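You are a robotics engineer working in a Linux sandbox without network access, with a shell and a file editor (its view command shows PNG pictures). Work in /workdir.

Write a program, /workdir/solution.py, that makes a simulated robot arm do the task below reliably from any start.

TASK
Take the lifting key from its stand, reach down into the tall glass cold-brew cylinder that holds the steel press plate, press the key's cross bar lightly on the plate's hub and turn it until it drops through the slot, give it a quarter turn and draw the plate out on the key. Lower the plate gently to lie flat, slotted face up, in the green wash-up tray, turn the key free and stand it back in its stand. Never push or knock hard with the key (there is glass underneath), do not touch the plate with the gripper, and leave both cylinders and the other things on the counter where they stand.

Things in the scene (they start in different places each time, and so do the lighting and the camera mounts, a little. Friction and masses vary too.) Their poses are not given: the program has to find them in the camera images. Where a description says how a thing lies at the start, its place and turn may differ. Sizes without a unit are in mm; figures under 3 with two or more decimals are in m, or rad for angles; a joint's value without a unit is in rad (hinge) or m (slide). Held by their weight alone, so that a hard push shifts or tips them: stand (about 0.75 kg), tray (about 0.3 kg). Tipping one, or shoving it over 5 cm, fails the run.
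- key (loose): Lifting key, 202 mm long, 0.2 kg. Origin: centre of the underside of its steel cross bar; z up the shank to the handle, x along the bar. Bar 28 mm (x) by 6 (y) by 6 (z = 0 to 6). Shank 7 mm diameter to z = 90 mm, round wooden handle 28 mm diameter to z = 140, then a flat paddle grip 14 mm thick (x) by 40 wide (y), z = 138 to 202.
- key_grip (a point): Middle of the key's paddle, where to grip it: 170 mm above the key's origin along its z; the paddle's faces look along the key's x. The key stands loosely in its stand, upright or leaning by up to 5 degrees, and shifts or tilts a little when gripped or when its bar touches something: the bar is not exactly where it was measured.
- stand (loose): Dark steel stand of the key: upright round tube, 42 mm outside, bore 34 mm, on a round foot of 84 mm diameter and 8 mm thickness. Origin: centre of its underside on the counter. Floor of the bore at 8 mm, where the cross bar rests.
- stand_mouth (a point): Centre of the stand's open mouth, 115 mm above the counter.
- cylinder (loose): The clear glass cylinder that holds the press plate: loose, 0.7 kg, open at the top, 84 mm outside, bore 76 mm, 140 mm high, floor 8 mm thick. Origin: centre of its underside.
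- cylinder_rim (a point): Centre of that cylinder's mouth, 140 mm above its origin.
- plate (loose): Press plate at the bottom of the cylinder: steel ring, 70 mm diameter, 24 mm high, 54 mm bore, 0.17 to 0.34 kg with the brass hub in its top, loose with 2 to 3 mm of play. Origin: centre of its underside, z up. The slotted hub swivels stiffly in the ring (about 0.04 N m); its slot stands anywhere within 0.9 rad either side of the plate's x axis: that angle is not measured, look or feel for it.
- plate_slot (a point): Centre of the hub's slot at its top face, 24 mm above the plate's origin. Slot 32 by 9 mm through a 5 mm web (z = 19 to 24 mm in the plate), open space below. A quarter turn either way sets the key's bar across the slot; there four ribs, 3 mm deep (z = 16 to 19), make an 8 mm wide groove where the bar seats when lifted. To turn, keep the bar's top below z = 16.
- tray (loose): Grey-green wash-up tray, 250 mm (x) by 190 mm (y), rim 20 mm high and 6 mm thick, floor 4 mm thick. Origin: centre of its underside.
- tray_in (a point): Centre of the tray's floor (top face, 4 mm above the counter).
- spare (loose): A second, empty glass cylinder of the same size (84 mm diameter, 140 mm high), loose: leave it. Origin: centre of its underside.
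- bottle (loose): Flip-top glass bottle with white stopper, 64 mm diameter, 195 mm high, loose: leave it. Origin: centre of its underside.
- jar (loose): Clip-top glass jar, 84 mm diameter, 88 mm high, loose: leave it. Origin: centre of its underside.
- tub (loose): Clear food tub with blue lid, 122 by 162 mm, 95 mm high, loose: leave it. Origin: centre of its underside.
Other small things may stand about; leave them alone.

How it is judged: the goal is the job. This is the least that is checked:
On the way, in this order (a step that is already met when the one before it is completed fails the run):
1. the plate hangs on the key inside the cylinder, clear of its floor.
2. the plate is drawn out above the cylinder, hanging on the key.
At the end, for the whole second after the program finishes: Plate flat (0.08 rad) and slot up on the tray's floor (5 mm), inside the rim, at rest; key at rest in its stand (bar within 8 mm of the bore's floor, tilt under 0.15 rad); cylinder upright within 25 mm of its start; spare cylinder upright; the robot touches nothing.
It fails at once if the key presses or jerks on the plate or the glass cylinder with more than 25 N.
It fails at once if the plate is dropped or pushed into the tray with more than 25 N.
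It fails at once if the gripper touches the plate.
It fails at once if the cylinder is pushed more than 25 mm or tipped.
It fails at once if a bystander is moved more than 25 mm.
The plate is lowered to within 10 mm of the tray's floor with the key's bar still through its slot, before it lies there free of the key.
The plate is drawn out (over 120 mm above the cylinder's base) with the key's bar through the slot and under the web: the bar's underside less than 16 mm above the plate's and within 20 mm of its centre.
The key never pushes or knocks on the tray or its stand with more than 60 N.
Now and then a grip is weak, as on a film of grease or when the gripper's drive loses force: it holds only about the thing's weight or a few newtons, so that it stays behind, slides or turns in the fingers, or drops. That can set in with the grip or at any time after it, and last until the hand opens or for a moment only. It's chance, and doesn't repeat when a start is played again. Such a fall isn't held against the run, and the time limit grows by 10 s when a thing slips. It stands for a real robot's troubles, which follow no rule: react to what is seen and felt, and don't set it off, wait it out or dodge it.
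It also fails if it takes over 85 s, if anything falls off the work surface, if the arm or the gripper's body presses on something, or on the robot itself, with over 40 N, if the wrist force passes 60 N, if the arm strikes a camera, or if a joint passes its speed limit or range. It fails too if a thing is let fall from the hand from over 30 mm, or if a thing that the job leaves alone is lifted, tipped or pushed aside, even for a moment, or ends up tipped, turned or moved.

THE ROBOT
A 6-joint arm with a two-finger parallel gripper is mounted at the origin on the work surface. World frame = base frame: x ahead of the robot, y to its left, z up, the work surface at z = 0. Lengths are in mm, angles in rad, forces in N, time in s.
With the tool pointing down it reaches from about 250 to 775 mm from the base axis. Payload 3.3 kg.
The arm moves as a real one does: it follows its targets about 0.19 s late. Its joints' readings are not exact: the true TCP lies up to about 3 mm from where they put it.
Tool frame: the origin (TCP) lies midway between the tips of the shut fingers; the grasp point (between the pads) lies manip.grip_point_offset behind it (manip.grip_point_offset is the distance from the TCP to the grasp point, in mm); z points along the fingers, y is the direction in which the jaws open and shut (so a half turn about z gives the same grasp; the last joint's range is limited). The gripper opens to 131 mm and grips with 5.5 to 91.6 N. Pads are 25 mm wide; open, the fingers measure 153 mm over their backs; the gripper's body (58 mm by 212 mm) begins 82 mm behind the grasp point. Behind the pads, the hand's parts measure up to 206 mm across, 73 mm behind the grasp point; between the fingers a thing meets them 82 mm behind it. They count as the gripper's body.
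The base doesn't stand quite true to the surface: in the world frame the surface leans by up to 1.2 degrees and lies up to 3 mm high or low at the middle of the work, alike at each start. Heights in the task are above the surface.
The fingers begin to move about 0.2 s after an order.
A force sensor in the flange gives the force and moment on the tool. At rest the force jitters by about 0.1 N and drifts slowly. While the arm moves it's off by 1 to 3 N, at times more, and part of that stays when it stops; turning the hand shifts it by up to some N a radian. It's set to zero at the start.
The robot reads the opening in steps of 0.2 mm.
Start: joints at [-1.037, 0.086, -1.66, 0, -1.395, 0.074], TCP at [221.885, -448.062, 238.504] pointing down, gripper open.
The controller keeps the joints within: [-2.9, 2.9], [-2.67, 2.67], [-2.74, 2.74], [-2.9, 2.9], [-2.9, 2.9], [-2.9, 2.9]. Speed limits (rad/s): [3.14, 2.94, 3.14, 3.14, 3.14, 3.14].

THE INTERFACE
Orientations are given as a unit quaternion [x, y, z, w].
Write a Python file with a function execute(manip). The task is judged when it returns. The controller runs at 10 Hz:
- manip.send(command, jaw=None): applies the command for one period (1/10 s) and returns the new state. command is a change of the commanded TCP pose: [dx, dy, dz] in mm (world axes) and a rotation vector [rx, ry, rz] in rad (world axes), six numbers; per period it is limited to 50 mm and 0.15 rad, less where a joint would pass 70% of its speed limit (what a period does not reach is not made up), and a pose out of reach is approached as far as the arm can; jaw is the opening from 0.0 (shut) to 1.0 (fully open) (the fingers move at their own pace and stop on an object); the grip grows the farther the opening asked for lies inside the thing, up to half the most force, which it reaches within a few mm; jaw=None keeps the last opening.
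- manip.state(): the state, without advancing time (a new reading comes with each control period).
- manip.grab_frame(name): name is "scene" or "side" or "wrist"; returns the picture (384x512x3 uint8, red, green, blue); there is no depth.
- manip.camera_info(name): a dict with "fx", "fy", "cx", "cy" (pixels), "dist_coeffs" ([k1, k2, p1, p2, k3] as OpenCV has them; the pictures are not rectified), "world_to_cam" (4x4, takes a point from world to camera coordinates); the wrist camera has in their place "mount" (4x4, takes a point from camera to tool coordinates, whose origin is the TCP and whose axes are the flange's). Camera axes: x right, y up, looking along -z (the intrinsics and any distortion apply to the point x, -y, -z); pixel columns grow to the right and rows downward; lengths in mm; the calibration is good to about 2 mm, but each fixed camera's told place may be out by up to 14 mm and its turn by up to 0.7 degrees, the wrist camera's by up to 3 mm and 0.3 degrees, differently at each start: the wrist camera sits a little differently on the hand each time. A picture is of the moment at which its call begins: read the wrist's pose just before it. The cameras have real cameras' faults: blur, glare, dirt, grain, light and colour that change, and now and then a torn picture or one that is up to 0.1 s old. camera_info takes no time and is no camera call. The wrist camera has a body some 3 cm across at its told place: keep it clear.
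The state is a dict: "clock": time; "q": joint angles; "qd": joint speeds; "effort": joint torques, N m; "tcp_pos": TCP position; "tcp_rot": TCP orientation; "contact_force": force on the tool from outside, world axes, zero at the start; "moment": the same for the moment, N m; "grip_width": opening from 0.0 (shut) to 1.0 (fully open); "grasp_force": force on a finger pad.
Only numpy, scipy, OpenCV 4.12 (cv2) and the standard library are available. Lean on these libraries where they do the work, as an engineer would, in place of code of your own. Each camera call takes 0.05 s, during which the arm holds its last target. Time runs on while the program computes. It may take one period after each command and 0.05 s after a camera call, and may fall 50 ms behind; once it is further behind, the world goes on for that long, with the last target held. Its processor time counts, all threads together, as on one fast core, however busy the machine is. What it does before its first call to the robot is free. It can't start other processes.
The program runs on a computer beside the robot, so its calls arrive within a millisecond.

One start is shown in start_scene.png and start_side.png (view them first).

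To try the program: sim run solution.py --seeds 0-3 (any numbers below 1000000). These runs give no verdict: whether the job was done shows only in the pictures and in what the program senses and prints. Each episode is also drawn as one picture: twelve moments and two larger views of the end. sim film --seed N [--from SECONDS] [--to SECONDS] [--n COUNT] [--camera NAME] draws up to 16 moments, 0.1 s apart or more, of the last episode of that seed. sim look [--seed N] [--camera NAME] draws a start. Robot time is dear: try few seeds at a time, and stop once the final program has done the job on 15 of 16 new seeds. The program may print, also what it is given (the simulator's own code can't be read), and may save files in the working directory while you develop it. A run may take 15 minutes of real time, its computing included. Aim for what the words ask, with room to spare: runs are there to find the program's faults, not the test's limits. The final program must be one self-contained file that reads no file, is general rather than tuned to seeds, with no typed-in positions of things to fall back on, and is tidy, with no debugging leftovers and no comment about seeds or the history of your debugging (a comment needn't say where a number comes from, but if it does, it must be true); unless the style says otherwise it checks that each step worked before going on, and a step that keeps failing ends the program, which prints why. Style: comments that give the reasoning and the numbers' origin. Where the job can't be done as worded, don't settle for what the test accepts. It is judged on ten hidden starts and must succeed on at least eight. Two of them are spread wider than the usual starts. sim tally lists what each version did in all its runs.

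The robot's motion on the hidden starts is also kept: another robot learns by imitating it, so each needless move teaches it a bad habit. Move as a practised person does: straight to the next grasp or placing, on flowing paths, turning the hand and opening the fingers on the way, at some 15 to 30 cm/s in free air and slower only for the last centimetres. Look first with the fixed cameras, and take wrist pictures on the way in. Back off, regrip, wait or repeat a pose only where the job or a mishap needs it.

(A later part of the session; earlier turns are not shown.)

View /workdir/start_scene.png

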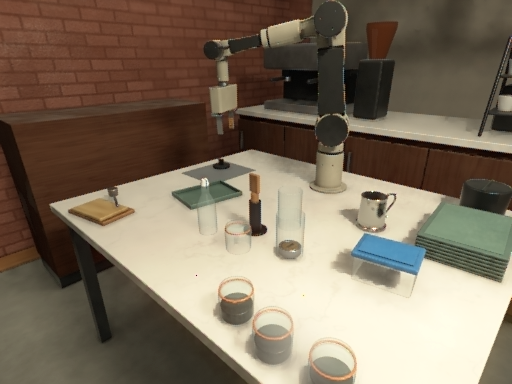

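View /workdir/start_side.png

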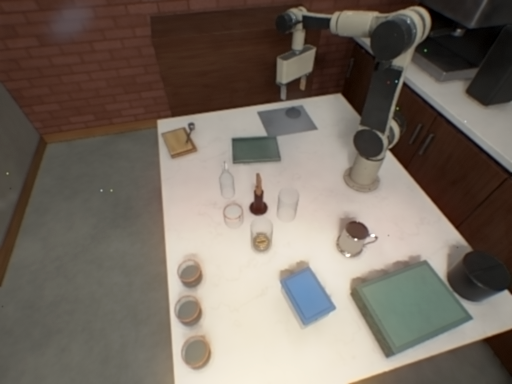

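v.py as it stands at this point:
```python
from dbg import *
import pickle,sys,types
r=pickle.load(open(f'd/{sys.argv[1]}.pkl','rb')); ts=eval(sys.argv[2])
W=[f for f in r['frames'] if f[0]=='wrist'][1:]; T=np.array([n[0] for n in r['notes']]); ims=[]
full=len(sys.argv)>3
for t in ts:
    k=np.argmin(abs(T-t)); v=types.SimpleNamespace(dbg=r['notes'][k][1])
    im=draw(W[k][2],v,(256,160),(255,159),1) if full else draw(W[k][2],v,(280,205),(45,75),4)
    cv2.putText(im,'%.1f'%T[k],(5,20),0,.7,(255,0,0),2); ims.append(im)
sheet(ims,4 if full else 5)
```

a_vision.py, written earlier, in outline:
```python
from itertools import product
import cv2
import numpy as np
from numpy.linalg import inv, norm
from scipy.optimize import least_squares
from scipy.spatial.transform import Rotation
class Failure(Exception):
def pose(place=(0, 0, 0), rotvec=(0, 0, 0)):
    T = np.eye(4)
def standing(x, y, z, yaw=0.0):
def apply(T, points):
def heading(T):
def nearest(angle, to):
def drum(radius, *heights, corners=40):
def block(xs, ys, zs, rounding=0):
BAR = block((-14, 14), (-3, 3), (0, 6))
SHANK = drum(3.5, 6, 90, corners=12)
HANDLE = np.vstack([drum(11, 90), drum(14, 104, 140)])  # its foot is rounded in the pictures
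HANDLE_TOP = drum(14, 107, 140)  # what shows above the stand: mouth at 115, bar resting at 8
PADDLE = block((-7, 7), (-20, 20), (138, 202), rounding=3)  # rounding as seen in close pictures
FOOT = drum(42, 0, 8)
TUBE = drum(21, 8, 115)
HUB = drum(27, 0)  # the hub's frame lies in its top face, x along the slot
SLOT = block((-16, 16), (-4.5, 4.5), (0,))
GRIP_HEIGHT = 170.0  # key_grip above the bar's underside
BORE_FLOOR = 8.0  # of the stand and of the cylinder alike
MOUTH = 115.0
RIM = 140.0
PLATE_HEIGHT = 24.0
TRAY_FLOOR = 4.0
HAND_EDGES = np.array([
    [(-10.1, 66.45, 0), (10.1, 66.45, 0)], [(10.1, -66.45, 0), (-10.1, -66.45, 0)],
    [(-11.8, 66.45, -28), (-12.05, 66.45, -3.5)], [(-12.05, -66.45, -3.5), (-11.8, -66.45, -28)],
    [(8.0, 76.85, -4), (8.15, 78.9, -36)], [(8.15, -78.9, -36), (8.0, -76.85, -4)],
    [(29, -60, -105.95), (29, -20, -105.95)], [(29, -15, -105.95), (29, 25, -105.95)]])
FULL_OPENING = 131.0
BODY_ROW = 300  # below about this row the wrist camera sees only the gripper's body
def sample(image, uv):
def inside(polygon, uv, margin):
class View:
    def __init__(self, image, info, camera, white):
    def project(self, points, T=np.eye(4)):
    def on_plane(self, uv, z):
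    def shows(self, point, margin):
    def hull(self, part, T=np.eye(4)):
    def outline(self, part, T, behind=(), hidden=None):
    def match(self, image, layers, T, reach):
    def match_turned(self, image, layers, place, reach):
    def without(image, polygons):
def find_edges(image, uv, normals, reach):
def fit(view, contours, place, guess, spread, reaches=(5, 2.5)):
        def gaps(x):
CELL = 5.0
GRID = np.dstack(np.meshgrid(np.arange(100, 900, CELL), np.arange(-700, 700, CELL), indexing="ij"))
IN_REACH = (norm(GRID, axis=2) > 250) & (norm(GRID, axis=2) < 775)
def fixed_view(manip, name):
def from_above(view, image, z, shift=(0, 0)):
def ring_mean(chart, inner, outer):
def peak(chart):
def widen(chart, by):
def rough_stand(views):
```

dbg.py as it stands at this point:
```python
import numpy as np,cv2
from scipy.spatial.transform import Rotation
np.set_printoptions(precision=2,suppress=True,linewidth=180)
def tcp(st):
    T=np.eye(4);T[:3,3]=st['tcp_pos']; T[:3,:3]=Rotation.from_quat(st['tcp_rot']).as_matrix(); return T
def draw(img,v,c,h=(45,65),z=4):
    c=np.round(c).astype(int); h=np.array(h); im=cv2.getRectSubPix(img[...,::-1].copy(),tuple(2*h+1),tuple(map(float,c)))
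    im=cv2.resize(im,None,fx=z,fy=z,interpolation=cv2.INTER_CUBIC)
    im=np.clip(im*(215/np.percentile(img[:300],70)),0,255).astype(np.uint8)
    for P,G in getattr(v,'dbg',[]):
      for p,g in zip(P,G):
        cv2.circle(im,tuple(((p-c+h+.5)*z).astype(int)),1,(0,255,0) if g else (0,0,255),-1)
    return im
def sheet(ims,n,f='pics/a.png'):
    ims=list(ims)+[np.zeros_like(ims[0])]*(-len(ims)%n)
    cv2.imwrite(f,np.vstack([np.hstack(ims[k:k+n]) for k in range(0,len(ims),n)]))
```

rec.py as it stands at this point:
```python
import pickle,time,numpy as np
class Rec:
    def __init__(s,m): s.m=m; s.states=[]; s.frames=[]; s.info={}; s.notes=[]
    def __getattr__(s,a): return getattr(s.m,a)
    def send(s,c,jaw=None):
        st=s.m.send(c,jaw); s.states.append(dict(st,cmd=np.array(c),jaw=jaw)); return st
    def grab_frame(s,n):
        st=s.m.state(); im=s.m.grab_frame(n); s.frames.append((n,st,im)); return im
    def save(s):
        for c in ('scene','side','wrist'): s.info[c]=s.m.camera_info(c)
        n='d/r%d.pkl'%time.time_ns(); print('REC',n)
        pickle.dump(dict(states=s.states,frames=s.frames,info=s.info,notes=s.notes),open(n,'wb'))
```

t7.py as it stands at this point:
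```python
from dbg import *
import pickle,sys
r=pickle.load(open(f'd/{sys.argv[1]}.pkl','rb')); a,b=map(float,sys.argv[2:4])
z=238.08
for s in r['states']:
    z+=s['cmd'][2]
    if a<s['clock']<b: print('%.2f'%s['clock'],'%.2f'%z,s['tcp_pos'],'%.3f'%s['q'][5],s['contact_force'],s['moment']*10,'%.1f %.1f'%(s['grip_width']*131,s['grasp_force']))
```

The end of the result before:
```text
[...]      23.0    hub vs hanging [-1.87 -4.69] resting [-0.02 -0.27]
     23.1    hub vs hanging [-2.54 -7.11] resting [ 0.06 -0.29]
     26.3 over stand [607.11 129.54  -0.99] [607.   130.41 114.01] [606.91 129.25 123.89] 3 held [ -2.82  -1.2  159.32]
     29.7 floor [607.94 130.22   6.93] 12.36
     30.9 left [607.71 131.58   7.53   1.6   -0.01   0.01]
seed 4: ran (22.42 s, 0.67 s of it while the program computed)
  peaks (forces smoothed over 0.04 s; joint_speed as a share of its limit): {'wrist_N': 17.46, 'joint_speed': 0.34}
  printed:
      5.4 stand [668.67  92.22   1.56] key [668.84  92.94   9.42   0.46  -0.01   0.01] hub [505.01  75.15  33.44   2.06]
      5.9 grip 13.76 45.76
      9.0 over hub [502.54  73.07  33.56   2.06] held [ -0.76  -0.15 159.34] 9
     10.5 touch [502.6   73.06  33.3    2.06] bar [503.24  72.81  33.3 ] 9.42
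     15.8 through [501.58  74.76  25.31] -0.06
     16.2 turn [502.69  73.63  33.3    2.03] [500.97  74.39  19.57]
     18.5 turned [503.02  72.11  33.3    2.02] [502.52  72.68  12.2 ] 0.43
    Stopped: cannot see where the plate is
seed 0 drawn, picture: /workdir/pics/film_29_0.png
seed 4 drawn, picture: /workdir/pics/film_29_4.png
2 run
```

```bash
cd /workdir; python3 - <<'E'
s=open('rec.py').read()
s=s.replace("frames=s.frames,","frames=[(a,b,cv2.imencode('.jpg',c,[cv2.IMWRITE_JPEG_QUALITY,96,cv2.IMWRITE_JPEG_SAMPLING_FACTOR,cv2.IMWRITE_JPEG_SAMPLING_FACTOR_444])[1]) for a,b,c in s.frames],").replace("import pickle,","import cv2,pickle,")
open('rec.py','w').write(s)
s=open('dbg.py').read()
s+='''
import pickle
def load(n):
    r=pickle.load(open(f'd/{n}.pkl','rb')); r['frames']=[(a,b,c if c.ndim==3 else cv2.imdecode(c,1)) for a,b,c in r['frames']]; return r
'''
open('dbg.py','w').write(s)
E
sed -i "s/r=pickle.load(open(f'd\/{sys.argv\[1\]}.pkl','rb'))/r=load(sys.argv[1])/" v.py
rm d/r*.pkl; python3 v.py h4 "[7.2,7.5,7.8,8.1,8.4,8.7,10.5,16,16.8,17.5,18.4,19.2,19.6,20,21]"; python3 t7.py h4 10 20.5
```

View /workdir/pics/a.png

View /workdir/pics/film_29_0.png

```text
10.03 192.90 [502.71  72.77 194.81] 0.080 [ 4.02 -1.2  -1.98] [-0.39 -1.26  0.59] 13.8 45.8
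10.13 192.10 [502.7   72.77 194.  ] 0.080 [ 4.02 -1.27 -1.71] [-0.47 -1.35  0.34] 13.8 45.8
10.23 191.30 [502.7   72.77 193.18] 0.080 [ 4.11 -0.63 -1.77] [-0.33 -1.14  0.35] 13.8 45.8
10.33 190.50 [502.85  72.79 192.73] 0.080 [ 2.8  -1.54  4.75] [-0.61  1.    0.35] 13.8 45.8
10.43 192.33 [502.99  72.82 192.65] 0.080 [ 2.23 -1.61  7.65] [-1.04  3.53  0.53] 13.8 45.8
10.58 192.33 [502.99  72.82 192.64] 0.079 [ 2.72 -1.65  7.57] [-1.64  3.47  0.31] 13.8 45.8
10.68 192.60 [503.    72.82 192.65] 0.071 [ 2.67 -1.58  7.61] [-1.41  2.51  0.57] 13.8 45.8
10.78 192.86 [503.01  72.82 192.65] 0.048 [ 3.55 -1.88  6.16] [-1.22  0.06  0.14] 13.8 45.8
10.88 193.06 [503.03  72.83 192.65] 0.004 [ 4.15 -1.01  6.21] [-0.43 -2.78  0.47] 13.8 45.8
10.98 193.26 [503.03  72.83 192.64] -0.059 [ 5.66 -0.75  5.6 ] [-0.3  -3.59  0.37] 13.8 45.8
11.08 193.44 [503.02  72.82 192.63] -0.128 [ 5.19 -0.56  5.45] [-0.08 -3.22  0.37] 13.8 45.8
11.18 193.60 [503.01  72.82 192.62] -0.188 [ 5.2  -1.42  4.06] [-0.57 -2.32  0.58] 13.8 45.8
11.28 193.71 [503.    72.82 192.61] -0.231 [ 4.6  -0.98  3.67] [-0.83 -1.07  0.54] 13.8 45.8
11.38 193.80 [503.    72.82 192.62] -0.254 [ 4.43 -0.12  4.52] [-0.51 -1.63  0.36] 13.8 45.8
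11.48 193.92 [502.99  72.89 192.61] -0.264 [ 5.43 -0.51  4.26] [-1.73 -1.85  0.61] 13.8 45.8
11.58 194.04 [502.58  73.   192.58] -0.269 [ 5.86 -0.92  3.46] [-1.54 -4.89  0.45] 13.8 45.8
11.68 194.11 [501.62  73.36 192.42] -0.270 [ 5.2 -0.6 -2.5] [-0.14 -1.23  0.77] 13.8 45.8
11.78 193.31 [501.64  73.42 192.65] -0.271 [ 5.61 -0.75 -2.14] [-0.16 -1.65  0.66] 13.8 45.8
11.88 192.51 [501.95  73.49 192.95] -0.271 [ 5.45 -0.55 -1.9 ] [-0.01 -1.78  0.43] 13.8 45.8
11.98 191.71 [501.95  73.49 192.95] -0.271 [ 5.56 -0.66 -2.03] [-0.27 -1.68  0.73] 13.8 45.8
12.08 190.91 [501.95  73.49 192.95] -0.271 [ 5.67 -0.66 -2.17] [-0.2  -1.61  0.74] 13.8 45.8
12.18 190.11 [501.96  73.49 192.96] -0.271 [ 5.42 -0.9  -1.79] [-0.49 -1.36  0.74] 13.8 45.8
12.28 189.31 [503.02  73.71 192.96] -0.271 [ 5.3  -0.51 -1.94] [-0.22 -1.81  0.34] 13.8 45.8
12.38 188.51 [503.87  73.61 192.86] -0.271 [ 5.14 -0.6   1.16] [ 0.13 -0.34  0.57] 13.8 45.8
12.48 188.48 [504.07  73.52 192.66] -0.275 [ 3.64  0.09 10.32] [0.78 3.32 0.34] 13.8 45.8
12.58 188.87 [504.24  73.54 192.57] -0.295 [ 3.66 -0.42 16.03] [-0.26  3.29  0.45] 13.8 45.8
12.68 189.51 [504.29  73.55 192.56] -0.314 [ 4.41 -0.53 17.29] [-0.67  2.41  0.24] 13.8 45.8
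12.78 190.21 [504.3   73.55 192.57] -0.328 [ 4.24 -0.86 17.7 ] [-0.92  1.34  0.2 ] 13.8 45.8
12.88 190.93 [504.3   73.54 192.55] -0.338 [ 4.29 -0.52 17.42] [-1.01  0.87  0.22] 13.8 45.8
12.98 191.64 [504.3   73.54 192.56] -0.344 [ 4.28 -0.62 18.02] [-1.27  0.9   0.5 ] 13.8 45.8
13.08 192.37 [504.3   73.54 192.57] -0.346 [ 4.03 -0.42 17.6 ] [-1.19  0.87  0.27] 13.8 45.8
13.18 193.09 [504.29  73.55 192.7 ] -0.346 [ 4.52 -0.81  9.98] [-1.27  0.62  0.46] 13.8 45.8
13.28 193.46 [504.31  73.4  192.75] -0.342 [4.42 0.26 7.2 ] [0.09 0.63 0.63] 13.8 45.8
13.38 193.70 [504.19  72.96 192.77] -0.334 [4.81 1.41 6.23] [ 4.16 -1.95  0.71] 13.8 45.8
13.48 193.91 [504.09  72.47 192.77] -0.323 [5.18 0.88 5.49] [ 3.87 -2.6   0.83] 13.8 45.8
13.58 194.07 [503.95  72.01 192.76] -0.310 [5.56 1.17 5.05] [ 3.61 -3.21  0.68] 13.8 45.8
13.68 194.22 [503.48  71.56 192.74] -0.294 [5.69 0.87 3.62] [ 1.32 -4.16  0.61] 13.8 45.8
13.78 194.31 [502.5   71.15 192.84] -0.277 [ 4.81 -0.54 -2.36] [-0.27 -1.15  0.59] 13.8 45.8
13.88 193.51 [503.11  71.27 193.86] -0.261 [ 5.07 -0.36 -2.25] [-0.3  -1.44  0.32] 13.8 45.8
13.98 192.71 [504.    71.46 194.7 ] -0.251 [ 5.15 -0.53 -1.7 ] [-0.18 -1.58  0.51] 13.8 45.8
14.08 191.91 [504.01  71.47 194.21] -0.247 [ 5.52 -0.45 -1.96] [-0.24 -1.52  0.54] 13.8 45.8
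14.18 191.11 [503.89  71.44 193.5 ] -0.246 [ 5.03 -0.69 -2.1 ] [-0.43 -1.68  0.51] 13.8 45.8
14.28 190.31 [503.8   71.42 192.98] -0.245 [ 5.2  -0.68 -2.22] [-0.37 -1.32  0.68] 13.8 45.8
14.38 189.51 [504.13  71.48 192.65] -0.245 [ 4.   -0.65  1.08] [-1.01  2.    0.67] 13.8 45.8
14.48 189.47 [505.09  71.7  192.54] -0.240 [ 4.73 -0.65  3.25] [-0.43  2.32  0.64] 13.8 45.8
14.58 189.54 [504.86  71.9  191.85] -0.219 [ 4.11 -2.04 14.43] [-3.25  2.07  0.67] 13.8 45.8
14.68 190.11 [503.37  72.53 189.88] -0.208 [ 5.34 -0.57 -1.75] [-0.41 -1.69  0.5 ] 13.8 45.8
14.78 189.31 [501.51  73.02 188.11] -0.207 [ 5.35 -1.34 -2.29] [-0.19 -1.83  0.72] 13.8 45.8
14.88 188.51 [500.96  73.58 188.17] -0.208 [ 5.58 -0.73 -2.17] [-0.22 -1.61  0.56] 13.8 45.8
14.98 187.71 [500.86  74.04 188.51] -0.209 [ 5.62 -1.34 -2.  ] [-0.65 -1.77  0.61] 13.8 45.8
15.08 186.91 [500.86  74.31 188.31] -0.210 [ 5.46 -1.97 -1.87] [-1.74 -2.05  0.31] 13.8 45.8
15.18 186.11 [500.82  74.46 187.76] -0.210 [ 5.23 -1.88 -2.1 ] [-1.66 -1.99  0.69] 13.8 45.8
15.28 185.31 [500.8   74.54 187.2 ] -0.210 [ 5.69 -1.7  -1.89] [-1.49 -2.19  0.57] 13.8 45.8
15.38 184.51 [500.83  74.53 186.67] -0.210 [ 5.56 -1.15 -1.63] [-1.11 -1.96  0.62] 13.8 45.8
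15.48 183.71 [500.88  74.53 186.17] -0.210 [ 4.86 -1.13 -1.71] [-0.62 -1.68  0.63] 13.8 45.8
15.58 182.91 [500.93  74.55 185.67] -0.211 [ 5.15 -0.97 -1.75] [-0.61 -1.57  0.62] 13.8 45.8
15.68 182.11 [500.98  74.56 185.16] -0.211 [ 5.2  -1.15 -1.45] [-0.53 -1.38  0.52] 13.8 45.8
15.78 181.31 [501.04  74.58 184.66] -0.211 [ 4.95 -0.98 -1.32] [-0.5  -1.34  0.55] 13.8 45.8
15.88 179.81 [501.11  74.46 183.83] -0.211 [ 5.   -1.58 -1.05] [-0.52 -1.48  0.31] 13.8 45.8
16.03 177.56 [500.92  74.38 181.39] -0.211 [ 4.93 -1.03 -1.68] [-0.23 -1.31  0.69] 13.8 45.8
16.18 175.31 [500.83  74.36 178.91] -0.211 [ 4.28 -0.57 -1.76] [-0.22 -1.32  0.6 ] 13.8 45.8
16.33 173.65 [500.83  74.38 176.62] -0.212 [ 4.77 -1.31 -2.05] [-0.37 -1.37  0.41] 13.8 45.8
16.48 173.65 [501.39  74.49 174.82] -0.224 [ 4.73 -0.61 -0.95] [-0.3  -1.63  0.6 ] 13.8 45.8
16.63 173.65 [501.45  74.5  173.5 ] -0.272 [ 5.84 -1.01 -1.9 ] [-0.11 -1.53  0.45] 13.8 45.8
16.78 173.65 [501.38  74.49 173.  ] -0.369 [ 5.42 -0.97 -1.54] [-0.22 -1.37  0.6 ] 13.8 45.8
16.93 173.65 [501.35  74.48 172.84] -0.497 [ 6.18 -0.04 -0.94] [-0.19 -1.65  0.45] 13.8 45.8
17.08 173.65 [501.32  74.48 172.69] -0.637 [ 6.29  0.53 -1.58] [-0.   -1.66  0.7 ] 13.8 45.8
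17.23 173.65 [501.28  74.47 172.49] -0.780 [ 6.74  0.4  -1.49] [ 0.2  -2.01  0.76] 13.8 45.8
17.38 173.65 [501.28  74.24 172.34] -0.925 [ 6.81  1.07 -0.99] [ 0.11 -2.25  0.88] 13.8 45.8
17.53 173.65 [501.31  73.83 172.19] -1.071 [ 6.06  2.8  -1.27] [ 0.46 -1.61  0.78] 13.8 45.8
17.68 173.65 [501.26  73.76 171.92] -1.214 [ 7.51  2.31 -1.74] [ 1.   -2.71  0.69] 13.8 45.8
17.83 173.65 [501.2   73.61 171.56] -1.355 [ 6.44  2.37 -1.07] [ 1.63 -3.14  0.59] 13.8 45.8
17.98 173.65 [501.53  73.44 171.52] -1.495 [ 6.76  3.12 -2.04] [ 0.91 -2.07  0.8 ] 13.8 45.8
18.13 173.65 [501.86  73.36 171.51] -1.628 [ 6.48  3.62 -1.45] [ 0.97 -2.15  0.78] 13.8 45.8
18.28 173.65 [502.17  73.3  171.52] -1.731 [ 6.1   3.9  -2.98] [ 1.23 -1.99  0.88] 13.8 45.8
18.43 173.65 [502.35  73.22 171.54] -1.787 [ 5.92  4.13 -1.97] [ 1.11 -2.24  0.97] 13.8 45.8
18.58 173.65 [502.51  73.05 172.68] -1.807 [ 5.74  3.9  -2.14] [ 1.2  -1.71  0.77] 13.8 45.8
18.73 176.65 [502.94  72.51 173.62] -1.812 [ 5.73  4.08 -2.47] [ 1.09 -1.67  0.82] 13.8 45.8
18.88 179.65 [502.83  72.22 175.1 ] -1.813 [ 5.61  3.83 -2.11] [ 1.32 -1.99  0.78] 13.8 45.8
19.03 182.65 [502.8   72.16 177.01] -1.813 [ 6.29  3.95 -2.26] [ 1.54 -2.82  0.73] 13.8 45.8
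19.18 185.65 [502.66  72.17 180.16] -1.813 [ 6.11  4.5  -5.37] [ 0.97 -2.25  0.69] 13.8 45.8
19.33 197.65 [502.58  72.15 184.38] -1.813 [ 6.36  3.4  -5.44] [ 0.91 -2.29  0.72] 13.8 45.8
19.48 209.65 [502.79  72.2  193.95] -1.813 [ 5.96  3.69 -5.32] [ 0.01 -1.38  0.85] 13.8 45.8
19.63 221.65 [503.27  72.32 205.98] -1.813 [ 6.11  3.42 -4.84] [-0.54 -1.58  0.75] 13.8 45.8
19.78 233.65 [503.29  72.33 217.86] -1.813 [ 5.55  4.33 -5.6 ] [ 0.16 -2.16  0.71] 13.8 45.8
19.93 245.65 [503.28  72.35 229.74] -1.813 [ 6.5   4.41 -5.06] [ 0.69 -2.46  0.88] 13.8 45.8
20.08 257.65 [503.26  72.36 241.69] -1.813 [ 6.55  3.94 -5.34] [ 1.1  -2.83  0.68] 13.8 45.8
20.23 269.65 [503.23  72.35 253.66] -1.812 [ 6.7   4.63 -4.88] [ 1.15 -2.62  0.72] 13.8 45.8
20.38 281.65 [503.21  72.36 265.66] -1.812 [ 6.76  4.36 -5.43] [ 1.25 -2.81  0.74] 13.8 45.8
rm: cannot remove 'd/r*.pkl': No such file or directory
```

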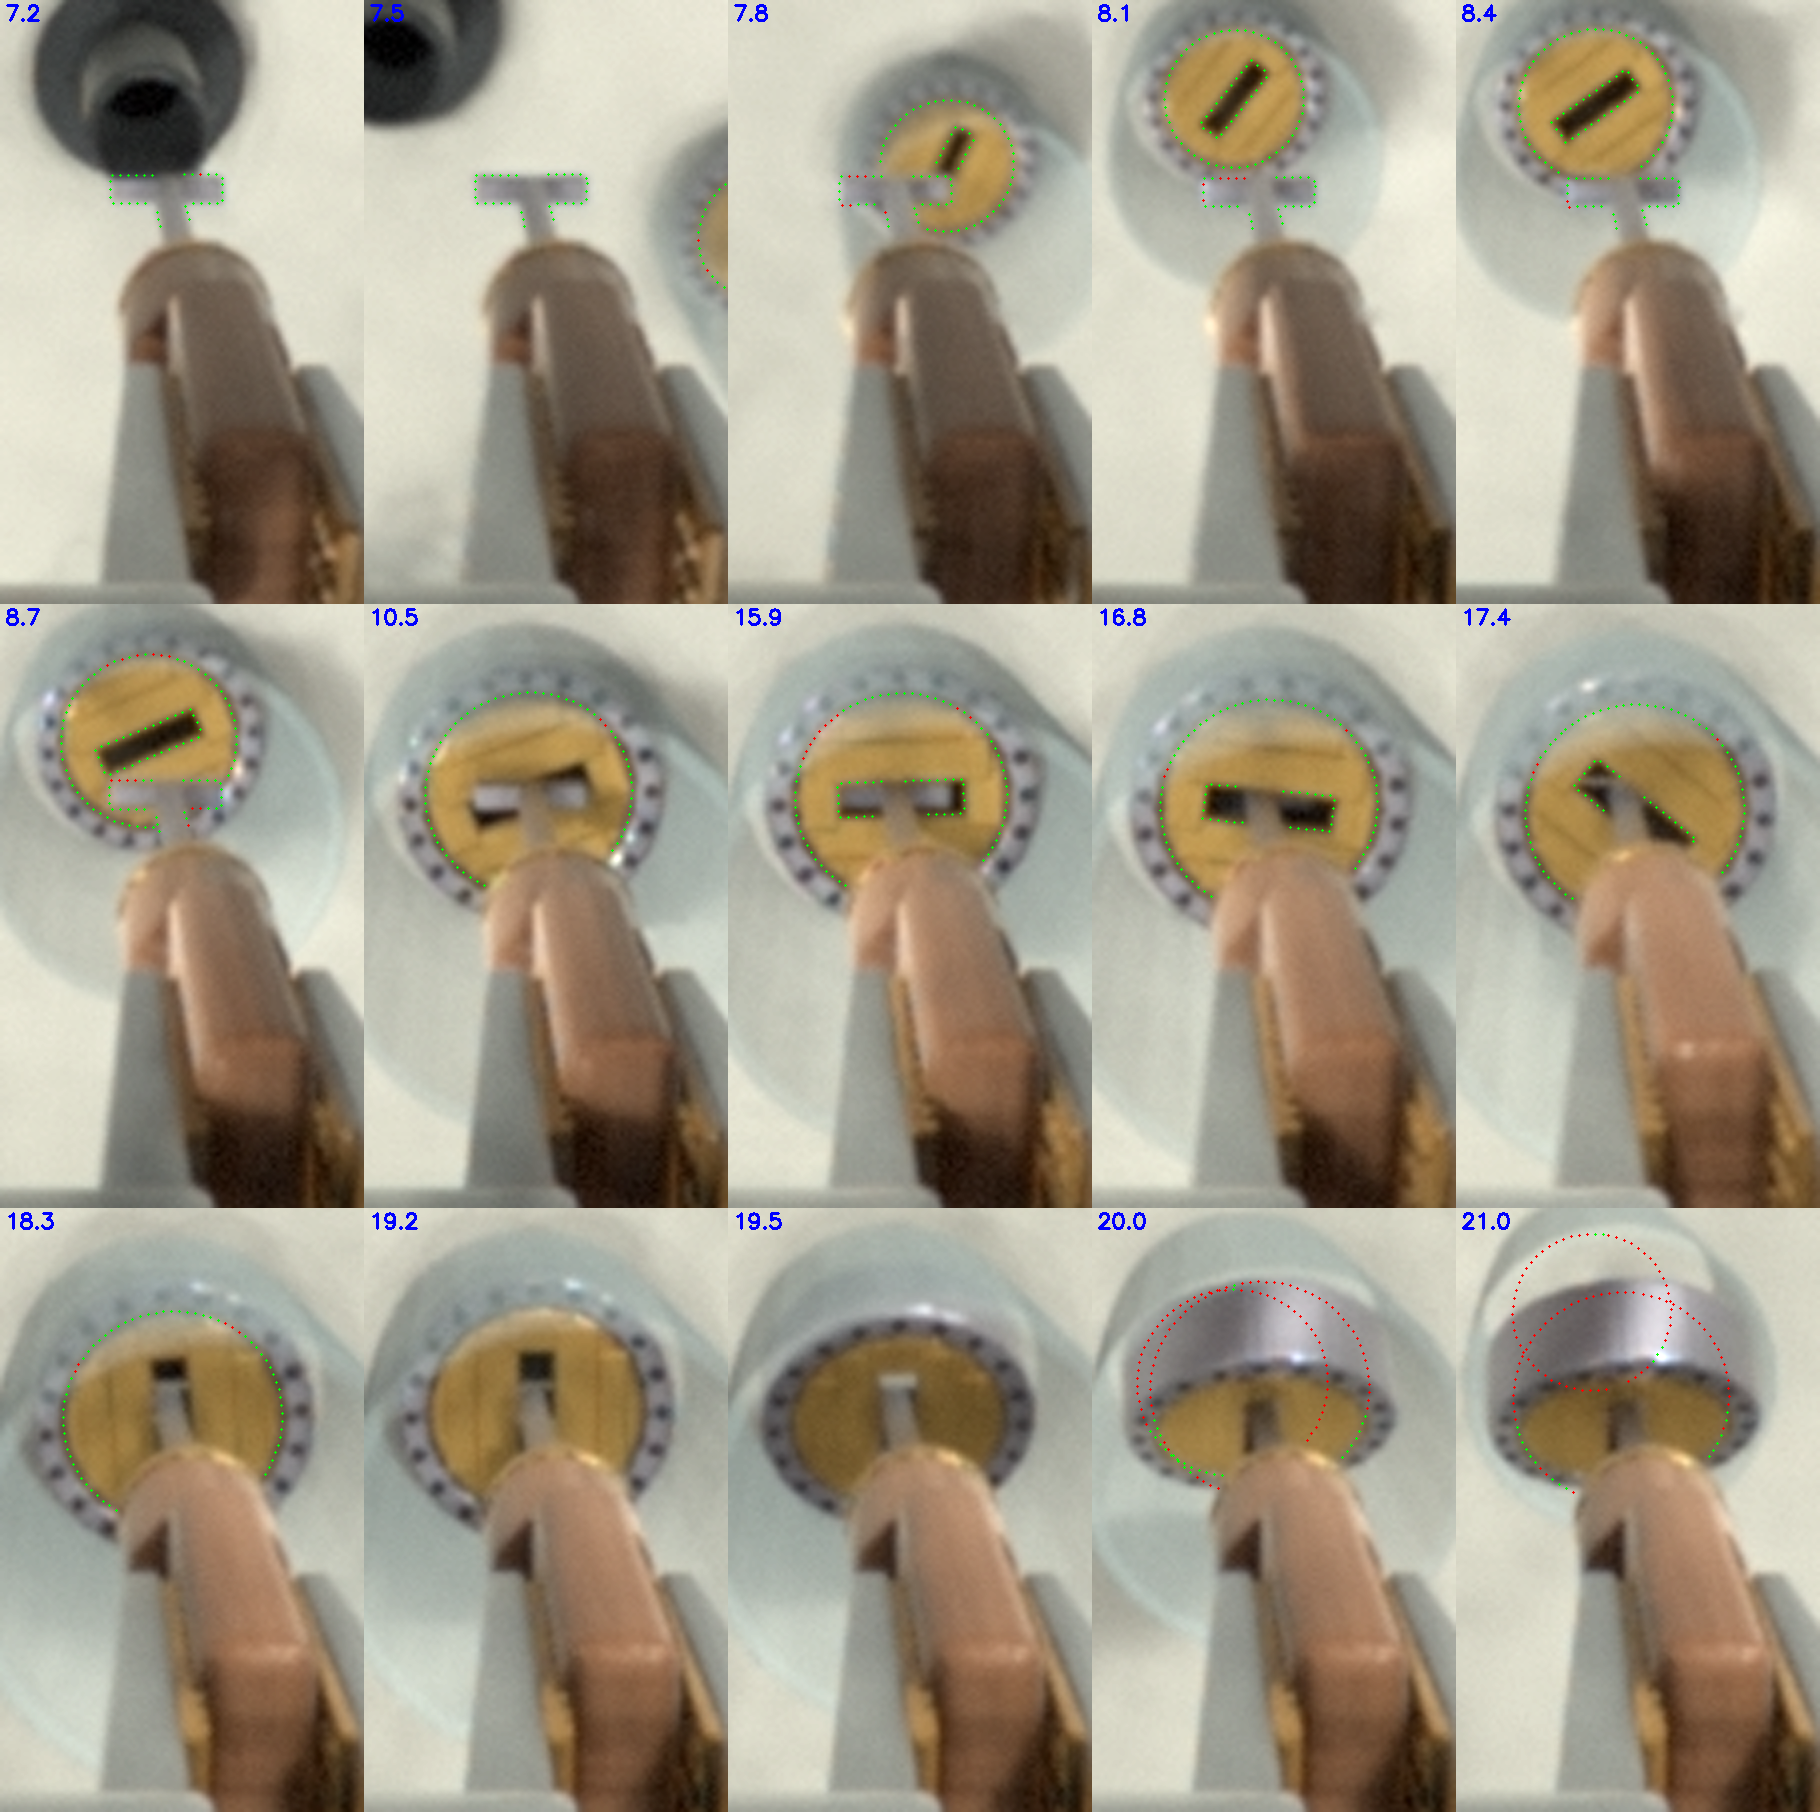

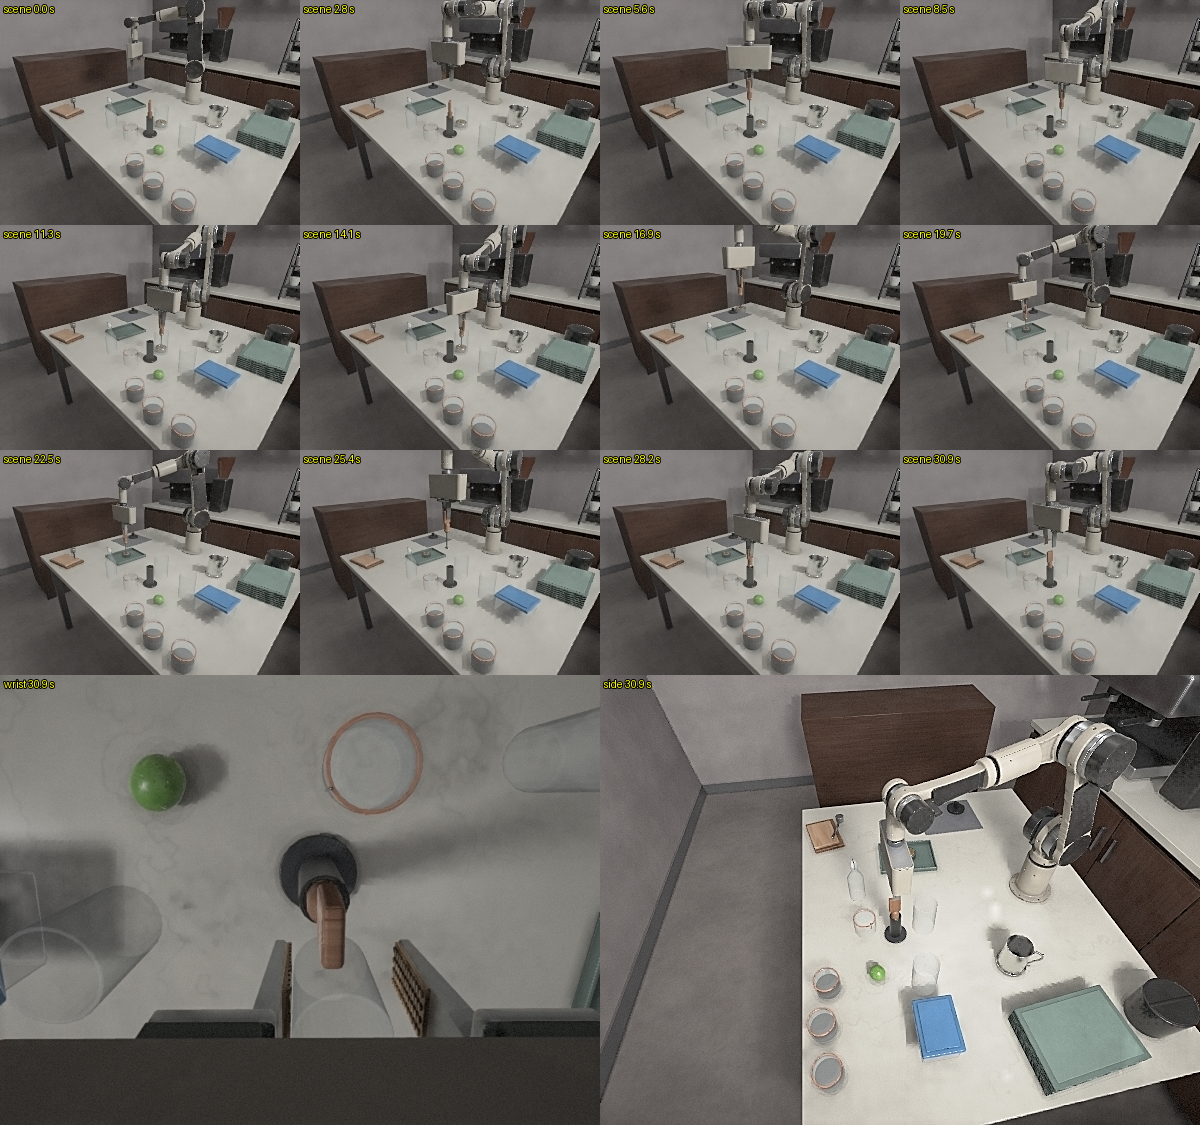

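```bash
cd /workdir; cat > t10.py <<'E'
from a_vision import *
from dbg import *
def F(v,near,parts,hidden=[],zs=8):
    hole=v.dark-2*v.brass
    D={'H':lambda T:(*v.outline(HUB,T,hidden=hidden),v.brass,.05),'S':lambda T:(*v.outline(SLOT,T,hidden=hidden),hole,.15),'L':lambda T:(*v.outline(SLOT,T,hidden=hidden),v.dark,.08)}
    x,sh=fit(v,lambda T:[D[p](T) for p in parts],lambda x:standing(*x),near,(10,10,zs,.3),(4,2.5,2))
    return np.r_[v.project(x[:3]),x[3]*57.3,x[2]]
for i in (0,2,4,5,8,10):
    d=pickle.load(open(f'd/s{i}.pkl','rb'));mt=calibrate_mount(d['wrist'][1],d['wrist_i'])
    r=load(f'f{i}')
    for k in (-7,-2,-1):
        n,s,im=r['frames'][k]; v=wrist_view(im,d['wrist_i'],tcp(s)@mt); H=see_hub(v,32)
        if H is None: continue
        a=F(v,H,'H'); c=a[:2]; hid=[np.float32(c+[(-8,12),(18,12),(18,50),(-8,50)])]
        b=F(v,H,'S'); 
        print(i,k,'z',a[3].round(),'slot-hub',(b-a)[:2],'lum',(F(v,H,'L')-a)[:2],'part',(F(v,H,'H',hid)-a)[:2],'yaw',b[2].round(1),F(v,H,'L')[2].round(1))
E
python3 t10.py
(cat a_vision.py b_arm.py rec.py; cat <<'E'
def execute(manip):
    m=Rec(manip); A=Arm(m); A.steer([520,0,0,0,0,0],[X,Y,YAW]); A.rise_to(290)
    def w(n,t):
        o=[]
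        for i in range(n): A.step(); o.append((A.tcp@[0,0,159,1])[:3]-(520,0,100))
        print(t); [print('   ',' '.join('%5.1f'%v for v in r)) for r in np.array(o).T]
    while A.left(LEVEL)>0: A.step()
    A.rise_to(259,top=15); w(30,'down')
    for ax,d in ((Y,.7),(Y,-.7),(Y,-1.5),(Y,1.5),(X,.7),(X,-.7),(X,-1.5),(X,1.5)):
        g=A.goal.copy(); g[ax]+=d; A.steer(g,[ax]); w(16,f'{ax} {d}')
    A.rise_to(269,top=4); w(30,'up slow')
    A.rise_to(259,top=10); w(20,'down')
    A.rise_to(275,top=12); w(20,'up 12')
E
) > p4.py; sim run p4.py --seeds 0
```

```text
0 -7 z 28.0 slot-hub [ 0.2  -0.23] lum [ 0.16 -0.24] part [0.12 0.43] yaw 90.9 91.0
0 -2 z 21.0 slot-hub [-0.01 -0.1 ] lum [ 0.01 -0.12] part [0.12 0.15] yaw 90.5 90.2
0 -1 z 23.0 slot-hub [ 0.2  -0.21] lum [ 0.17 -0.17] part [0.02 0.17] yaw 90.5 90.4
2 -7 z 33.0 slot-hub [-0.01  0.45] lum [-0.09  0.27] part [-0.12 -0.15] yaw 23.9 23.9
2 -2 z 32.0 slot-hub [0.14 0.41] lum [0.07 0.37] part [-0.03 -0.16] yaw 23.8 23.5
2 -1 z 36.0 slot-hub [-0.27  0.33] lum [-0.28  0.3 ] part [-0.01  0.12] yaw 23.9 23.8
4 -7 z 27.0 slot-hub [ 0.21 -0.03] lum [ 0.2  -0.09] part [-0.04  0.07] yaw 117.8 117.7
4 -2 z 23.0 slot-hub [ 0.15 -0.2 ] lum [ 0.11 -0.25] part [0.01 0.09] yaw 118.0 118.0
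4 -1 z 25.0 slot-hub [ 0.2  -0.32] lum [ 0.23 -0.47] part [0.07 0.08] yaw 118.1 118.0
5 -7 z 27.0 slot-hub [0.25 0.04] lum [ 0.26 -0.06] part [0.07 0.03] yaw -2.9 -3.1
5 -2 z 21.0 slot-hub [ 0.13 -0.29] lum [ 0.12 -0.38] part [0.09 0.14] yaw -3.5 -3.6
5 -1 z 22.0 slot-hub [ 0.2  -0.11] lum [ 0.2  -0.12] part [-0.08  0.02] yaw -3.7 -3.6
8 -2 z 30.0 slot-hub [0.36 0.59] lum [0.31 0.55] part [-0.06 -0.09] yaw 100.5 100.3
8 -1 z 33.0 slot-hub [-0.19  0.64] lum [-0.25  0.57] part [ 0.02 -0.03] yaw 101.6 101.3
10 -7 z 27.0 slot-hub [-0.02 -0.1 ] lum [-0.09 -0.2 ] part [0.04 0.21] yaw 17.7 17.8
10 -2 z 21.0 slot-hub [-0.02 -0.41] lum [-0.03 -0.41] part [0.13 0.27] yaw 17.7 17.9
10 -1 z 22.0 slot-hub [-0.11 -0.26] lum [-0.18 -0.26] part [0.09 0.22] yaw 17.6 17.8
seed 0: ran (26.6 s)
  peaks (forces smoothed over 0.04 s; joint_speed as a share of its limit): {'wrist_N': 1.29, 'joint_speed': 0.2}
  printed:
    down
         -1.5  -1.3  -1.5  -0.7   1.2   0.8   0.2   0.1   0.1   0.1   0.1   0.1   0.1   0.1   0.1   0.1   0.1   0.1   0.1   0.1   0.1   0.0  -0.0   0.1   0.1   0.1   0.1   0.1   0.1   0.1
         -3.0  -1.5  -1.1  -0.8  -0.5  -0.3  -0.3  -0.2  -0.2  -0.2  -0.2  -0.2  -0.2  -0.2  -0.1  -0.2  -0.2  -0.2  -0.2  -0.2  -0.1  -0.2  -0.2  -0.2  -0.2  -0.1  -0.1  -0.1  -0.1  -0.1
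         32.7  31.4  30.6  30.0  29.1  26.7  24.3  22.5  20.9  19.3  17.7  16.2  14.6  13.1  11.6  10.1   8.6   7.1   5.6   4.1   2.6   1.4   0.7   0.6   0.5   0.5   0.5   0.5   0.4   0.4
    1 0.7
          0.1   0.1   0.1   0.1   0.1   0.1   0.1   0.1   0.1   0.1   0.1   0.1   0.1   0.1   0.1   0.1
         -0.2  -0.2   0.1   0.4   0.5   0.6   0.6   0.6   0.6   0.6   0.6   0.6   0.6   0.6   0.6   0.6
          0.4   0.4   0.4   0.4   0.4   0.4   0.4   0.4   0.4   0.4   0.4   0.4   0.4   0.4   0.4   0.4
    1 -0.7
          0.1   0.1   0.1   0.1   0.1   0.1   0.1   0.1   0.1   0.1   0.1   0.1   0.1   0.1   0.1   0.1
          0.6   0.6   0.6   0.6   0.6   0.6   0.6   0.6   0.6   0.5   0.5   0.3   0.2  -0.1  -0.2  -0.3
          0.4   0.4   0.4   0.4   0.4   0.4   0.4   0.4   0.4   0.4   0.4   0.5   0.5   0.5   0.5   0.5
    1 -1.5
          0.1   0.1   0.1   0.1   0.1   0.1   0.1   0.1   0.1   0.0   0.0  -0.0   0.0  -0.0   0.0   0.0
         -0.4  -0.6  -1.0  -1.5  -1.8  -1.8  -1.9  -1.8  -1.9  -1.9  -1.9  -1.9  -1.9  -1.9  -1.9  -1.9
          0.5   0.5   0.5   0.5   0.5   0.5   0.5   0.5   0.4   0.2   0.2   0.2   0.2   0.2   0.2   0.2
    1 1.5
          0.0   0.0  -0.0  -0.0   0.0   0.0   0.0   0.0   0.0   0.0   0.0   0.0   0.0   0.0   0.0   0.0
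         -1.9  -1.9  -1.9  -1.9  -1.9  -1.9  -1.7  -1.2  -0.8  -0.6  -0.5  -0.4  -0.4  -0.4  -0.4  -0.4
          0.2   0.2   0.2   0.2   0.2   0.2   0.2   0.2   0.2   0.2   0.2   0.2   0.2   0.2   0.2   0.2
    0 0.7
          0.0  -0.0   0.0   0.0   0.0   0.0   0.0   0.0  -0.1  -0.1   0.4   0.6   0.7   0.8   0.8   0.8
         -0.4  -0.4  -0.4  -0.4  -0.4  -0.4  -0.4  -0.4  -0.4  -0.2  -0.1  -0.1  -0.1  -0.1  -0.1  -0.1
          0.2   0.2   0.2   0.2   0.2   0.2   0.2   0.2  -0.1  -0.3   0.0   0.2   0.3   0.4   0.4   0.4
    0 -0.7
          0.8   0.9   0.9   0.9   0.9   0.9   0.9   0.9   0.9   0.8   0.3   0.1   0.1   0.2   0.1   0.1
         -0.1  -0.1  -0.1  -0.1  -0.1  -0.1  -0.1  -0.1  -0.1  -0.1  -0.1  -0.1  -0.1  -0.1  -0.1  -0.1
          0.4   0.4   0.4   0.4   0.4   0.4   0.4   0.4   0.4   0.4  -0.0  -0.0   0.2   0.4   0.4   0.4
    0 -1.5
          0.1  -0.1  -0.7  -1.3  -1.5  -1.6  -1.6  -1.6  -1.6  -1.6  -1.6  -1.5  -1.3  -1.3  -1.3  -1.3
         -0.1  -0.1  -0.2  -0.2  -0.2  -0.2  -0.2  -0.2  -0.2  -0.2  -0.2  -0.2  -0.2  -0.2  -0.2  -0.2
          0.4   0.4   0.4   0.4   0.5   0.5   0.4   0.4   0.4   0.4   0.4   0.4   0.4   0.4   0.4   0.4
    0 1.5
         -1.3  -1.3  -1.3  -1.3  -1.3  -0.7  -0.1   0.1   0.2   0.3   0.3   0.4   0.4   0.4   0.4   0.4
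         -0.2  -0.2  -0.2  -0.2  -0.2  -0.2  -0.1  -0.1  -0.1  -0.1  -0.1  -0.1  -0.1  -0.1  -0.1  -0.1
          0.4   0.4   0.4   0.4   0.4   0.8   0.9   0.6   0.4   0.4   0.4   0.4   0.4   0.4   0.4   0.4
    up slow
          0.4   0.6   0.9   1.0   0.5   0.3   0.2   0.1   0.0  -0.1  -0.1  -0.1  -0.2  -0.2  -0.2  -0.2  -0.2  -0.0   0.0   0.1   0.1   0.1   0.1   0.1   0.1   0.1   0.1   0.1   0.1   0.1
         -0.1  -0.1  -0.1  -0.1  -0.1  -0.1  -0.1  -0.1  -0.1  -0.1  -0.1  -0.1  -0.1  -0.1  -0.1  -0.1  -0.1  -0.1  -0.1  -0.1  -0.1  -0.1  -0.1  -0.1  -0.1  -0.1  -0.1  -0.1  -0.1  -0.1
          0.4   0.6   0.9   1.2   1.5   1.8   2.2   2.5   2.8   3.2   3.5   3.8   4.2   4.5   4.9   5.2   5.7   6.5   7.2   7.7   8.1   8.5   8.9   9.3   9.7  10.1  10.3  10.4  10.4  10.4
    down
          0.1   0.1   0.1   0.1   0.9   0.5   0.3   0.4   0.4   0.5   0.5   0.3   0.2   0.2   0.1   0.1   0.1   0.1   0.1   0.1
         -0.1  -0.3  -0.3  -0.3  -0.3  -0.3  -0.3  -0.3  -0.3  -0.3  -0.3  -0.3  -0.3  -0.3  -0.3  -0.3  -0.3  -0.3  -0.3  -0.3
         10.4  10.4  10.4  10.4   9.5   7.8   6.5   5.4   4.5   3.6   2.6   1.5   0.9   0.7   0.6   0.5   0.5   0.5   0.5   0.4
    up 12
          0.1   0.1   0.1  -0.3  -0.7  -0.2  -0.2  -0.2  -0.3  -0.3  -0.1   0.0   0.1   0.1   0.2   0.1   0.1   0.0   0.1   0.1
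         -0.3  -0.3  -0.3  -0.4  -0.4  -0.3  -0.3  -0.4  -0.4  -0.4  -0.3  -0.3  -0.3  -0.3  -0.3  -0.3  -0.3  -0.3  -0.3  -0.3
          0.4   0.4   0.4   0.6   2.1   3.9   5.3   6.5   7.6   8.9  10.7  12.3  13.7  15.0  15.8  16.2  16.3  16.3  16.4  16.4
seed 0 drawn, picture: /workdir/pics/film_30_0.png
1 run
```

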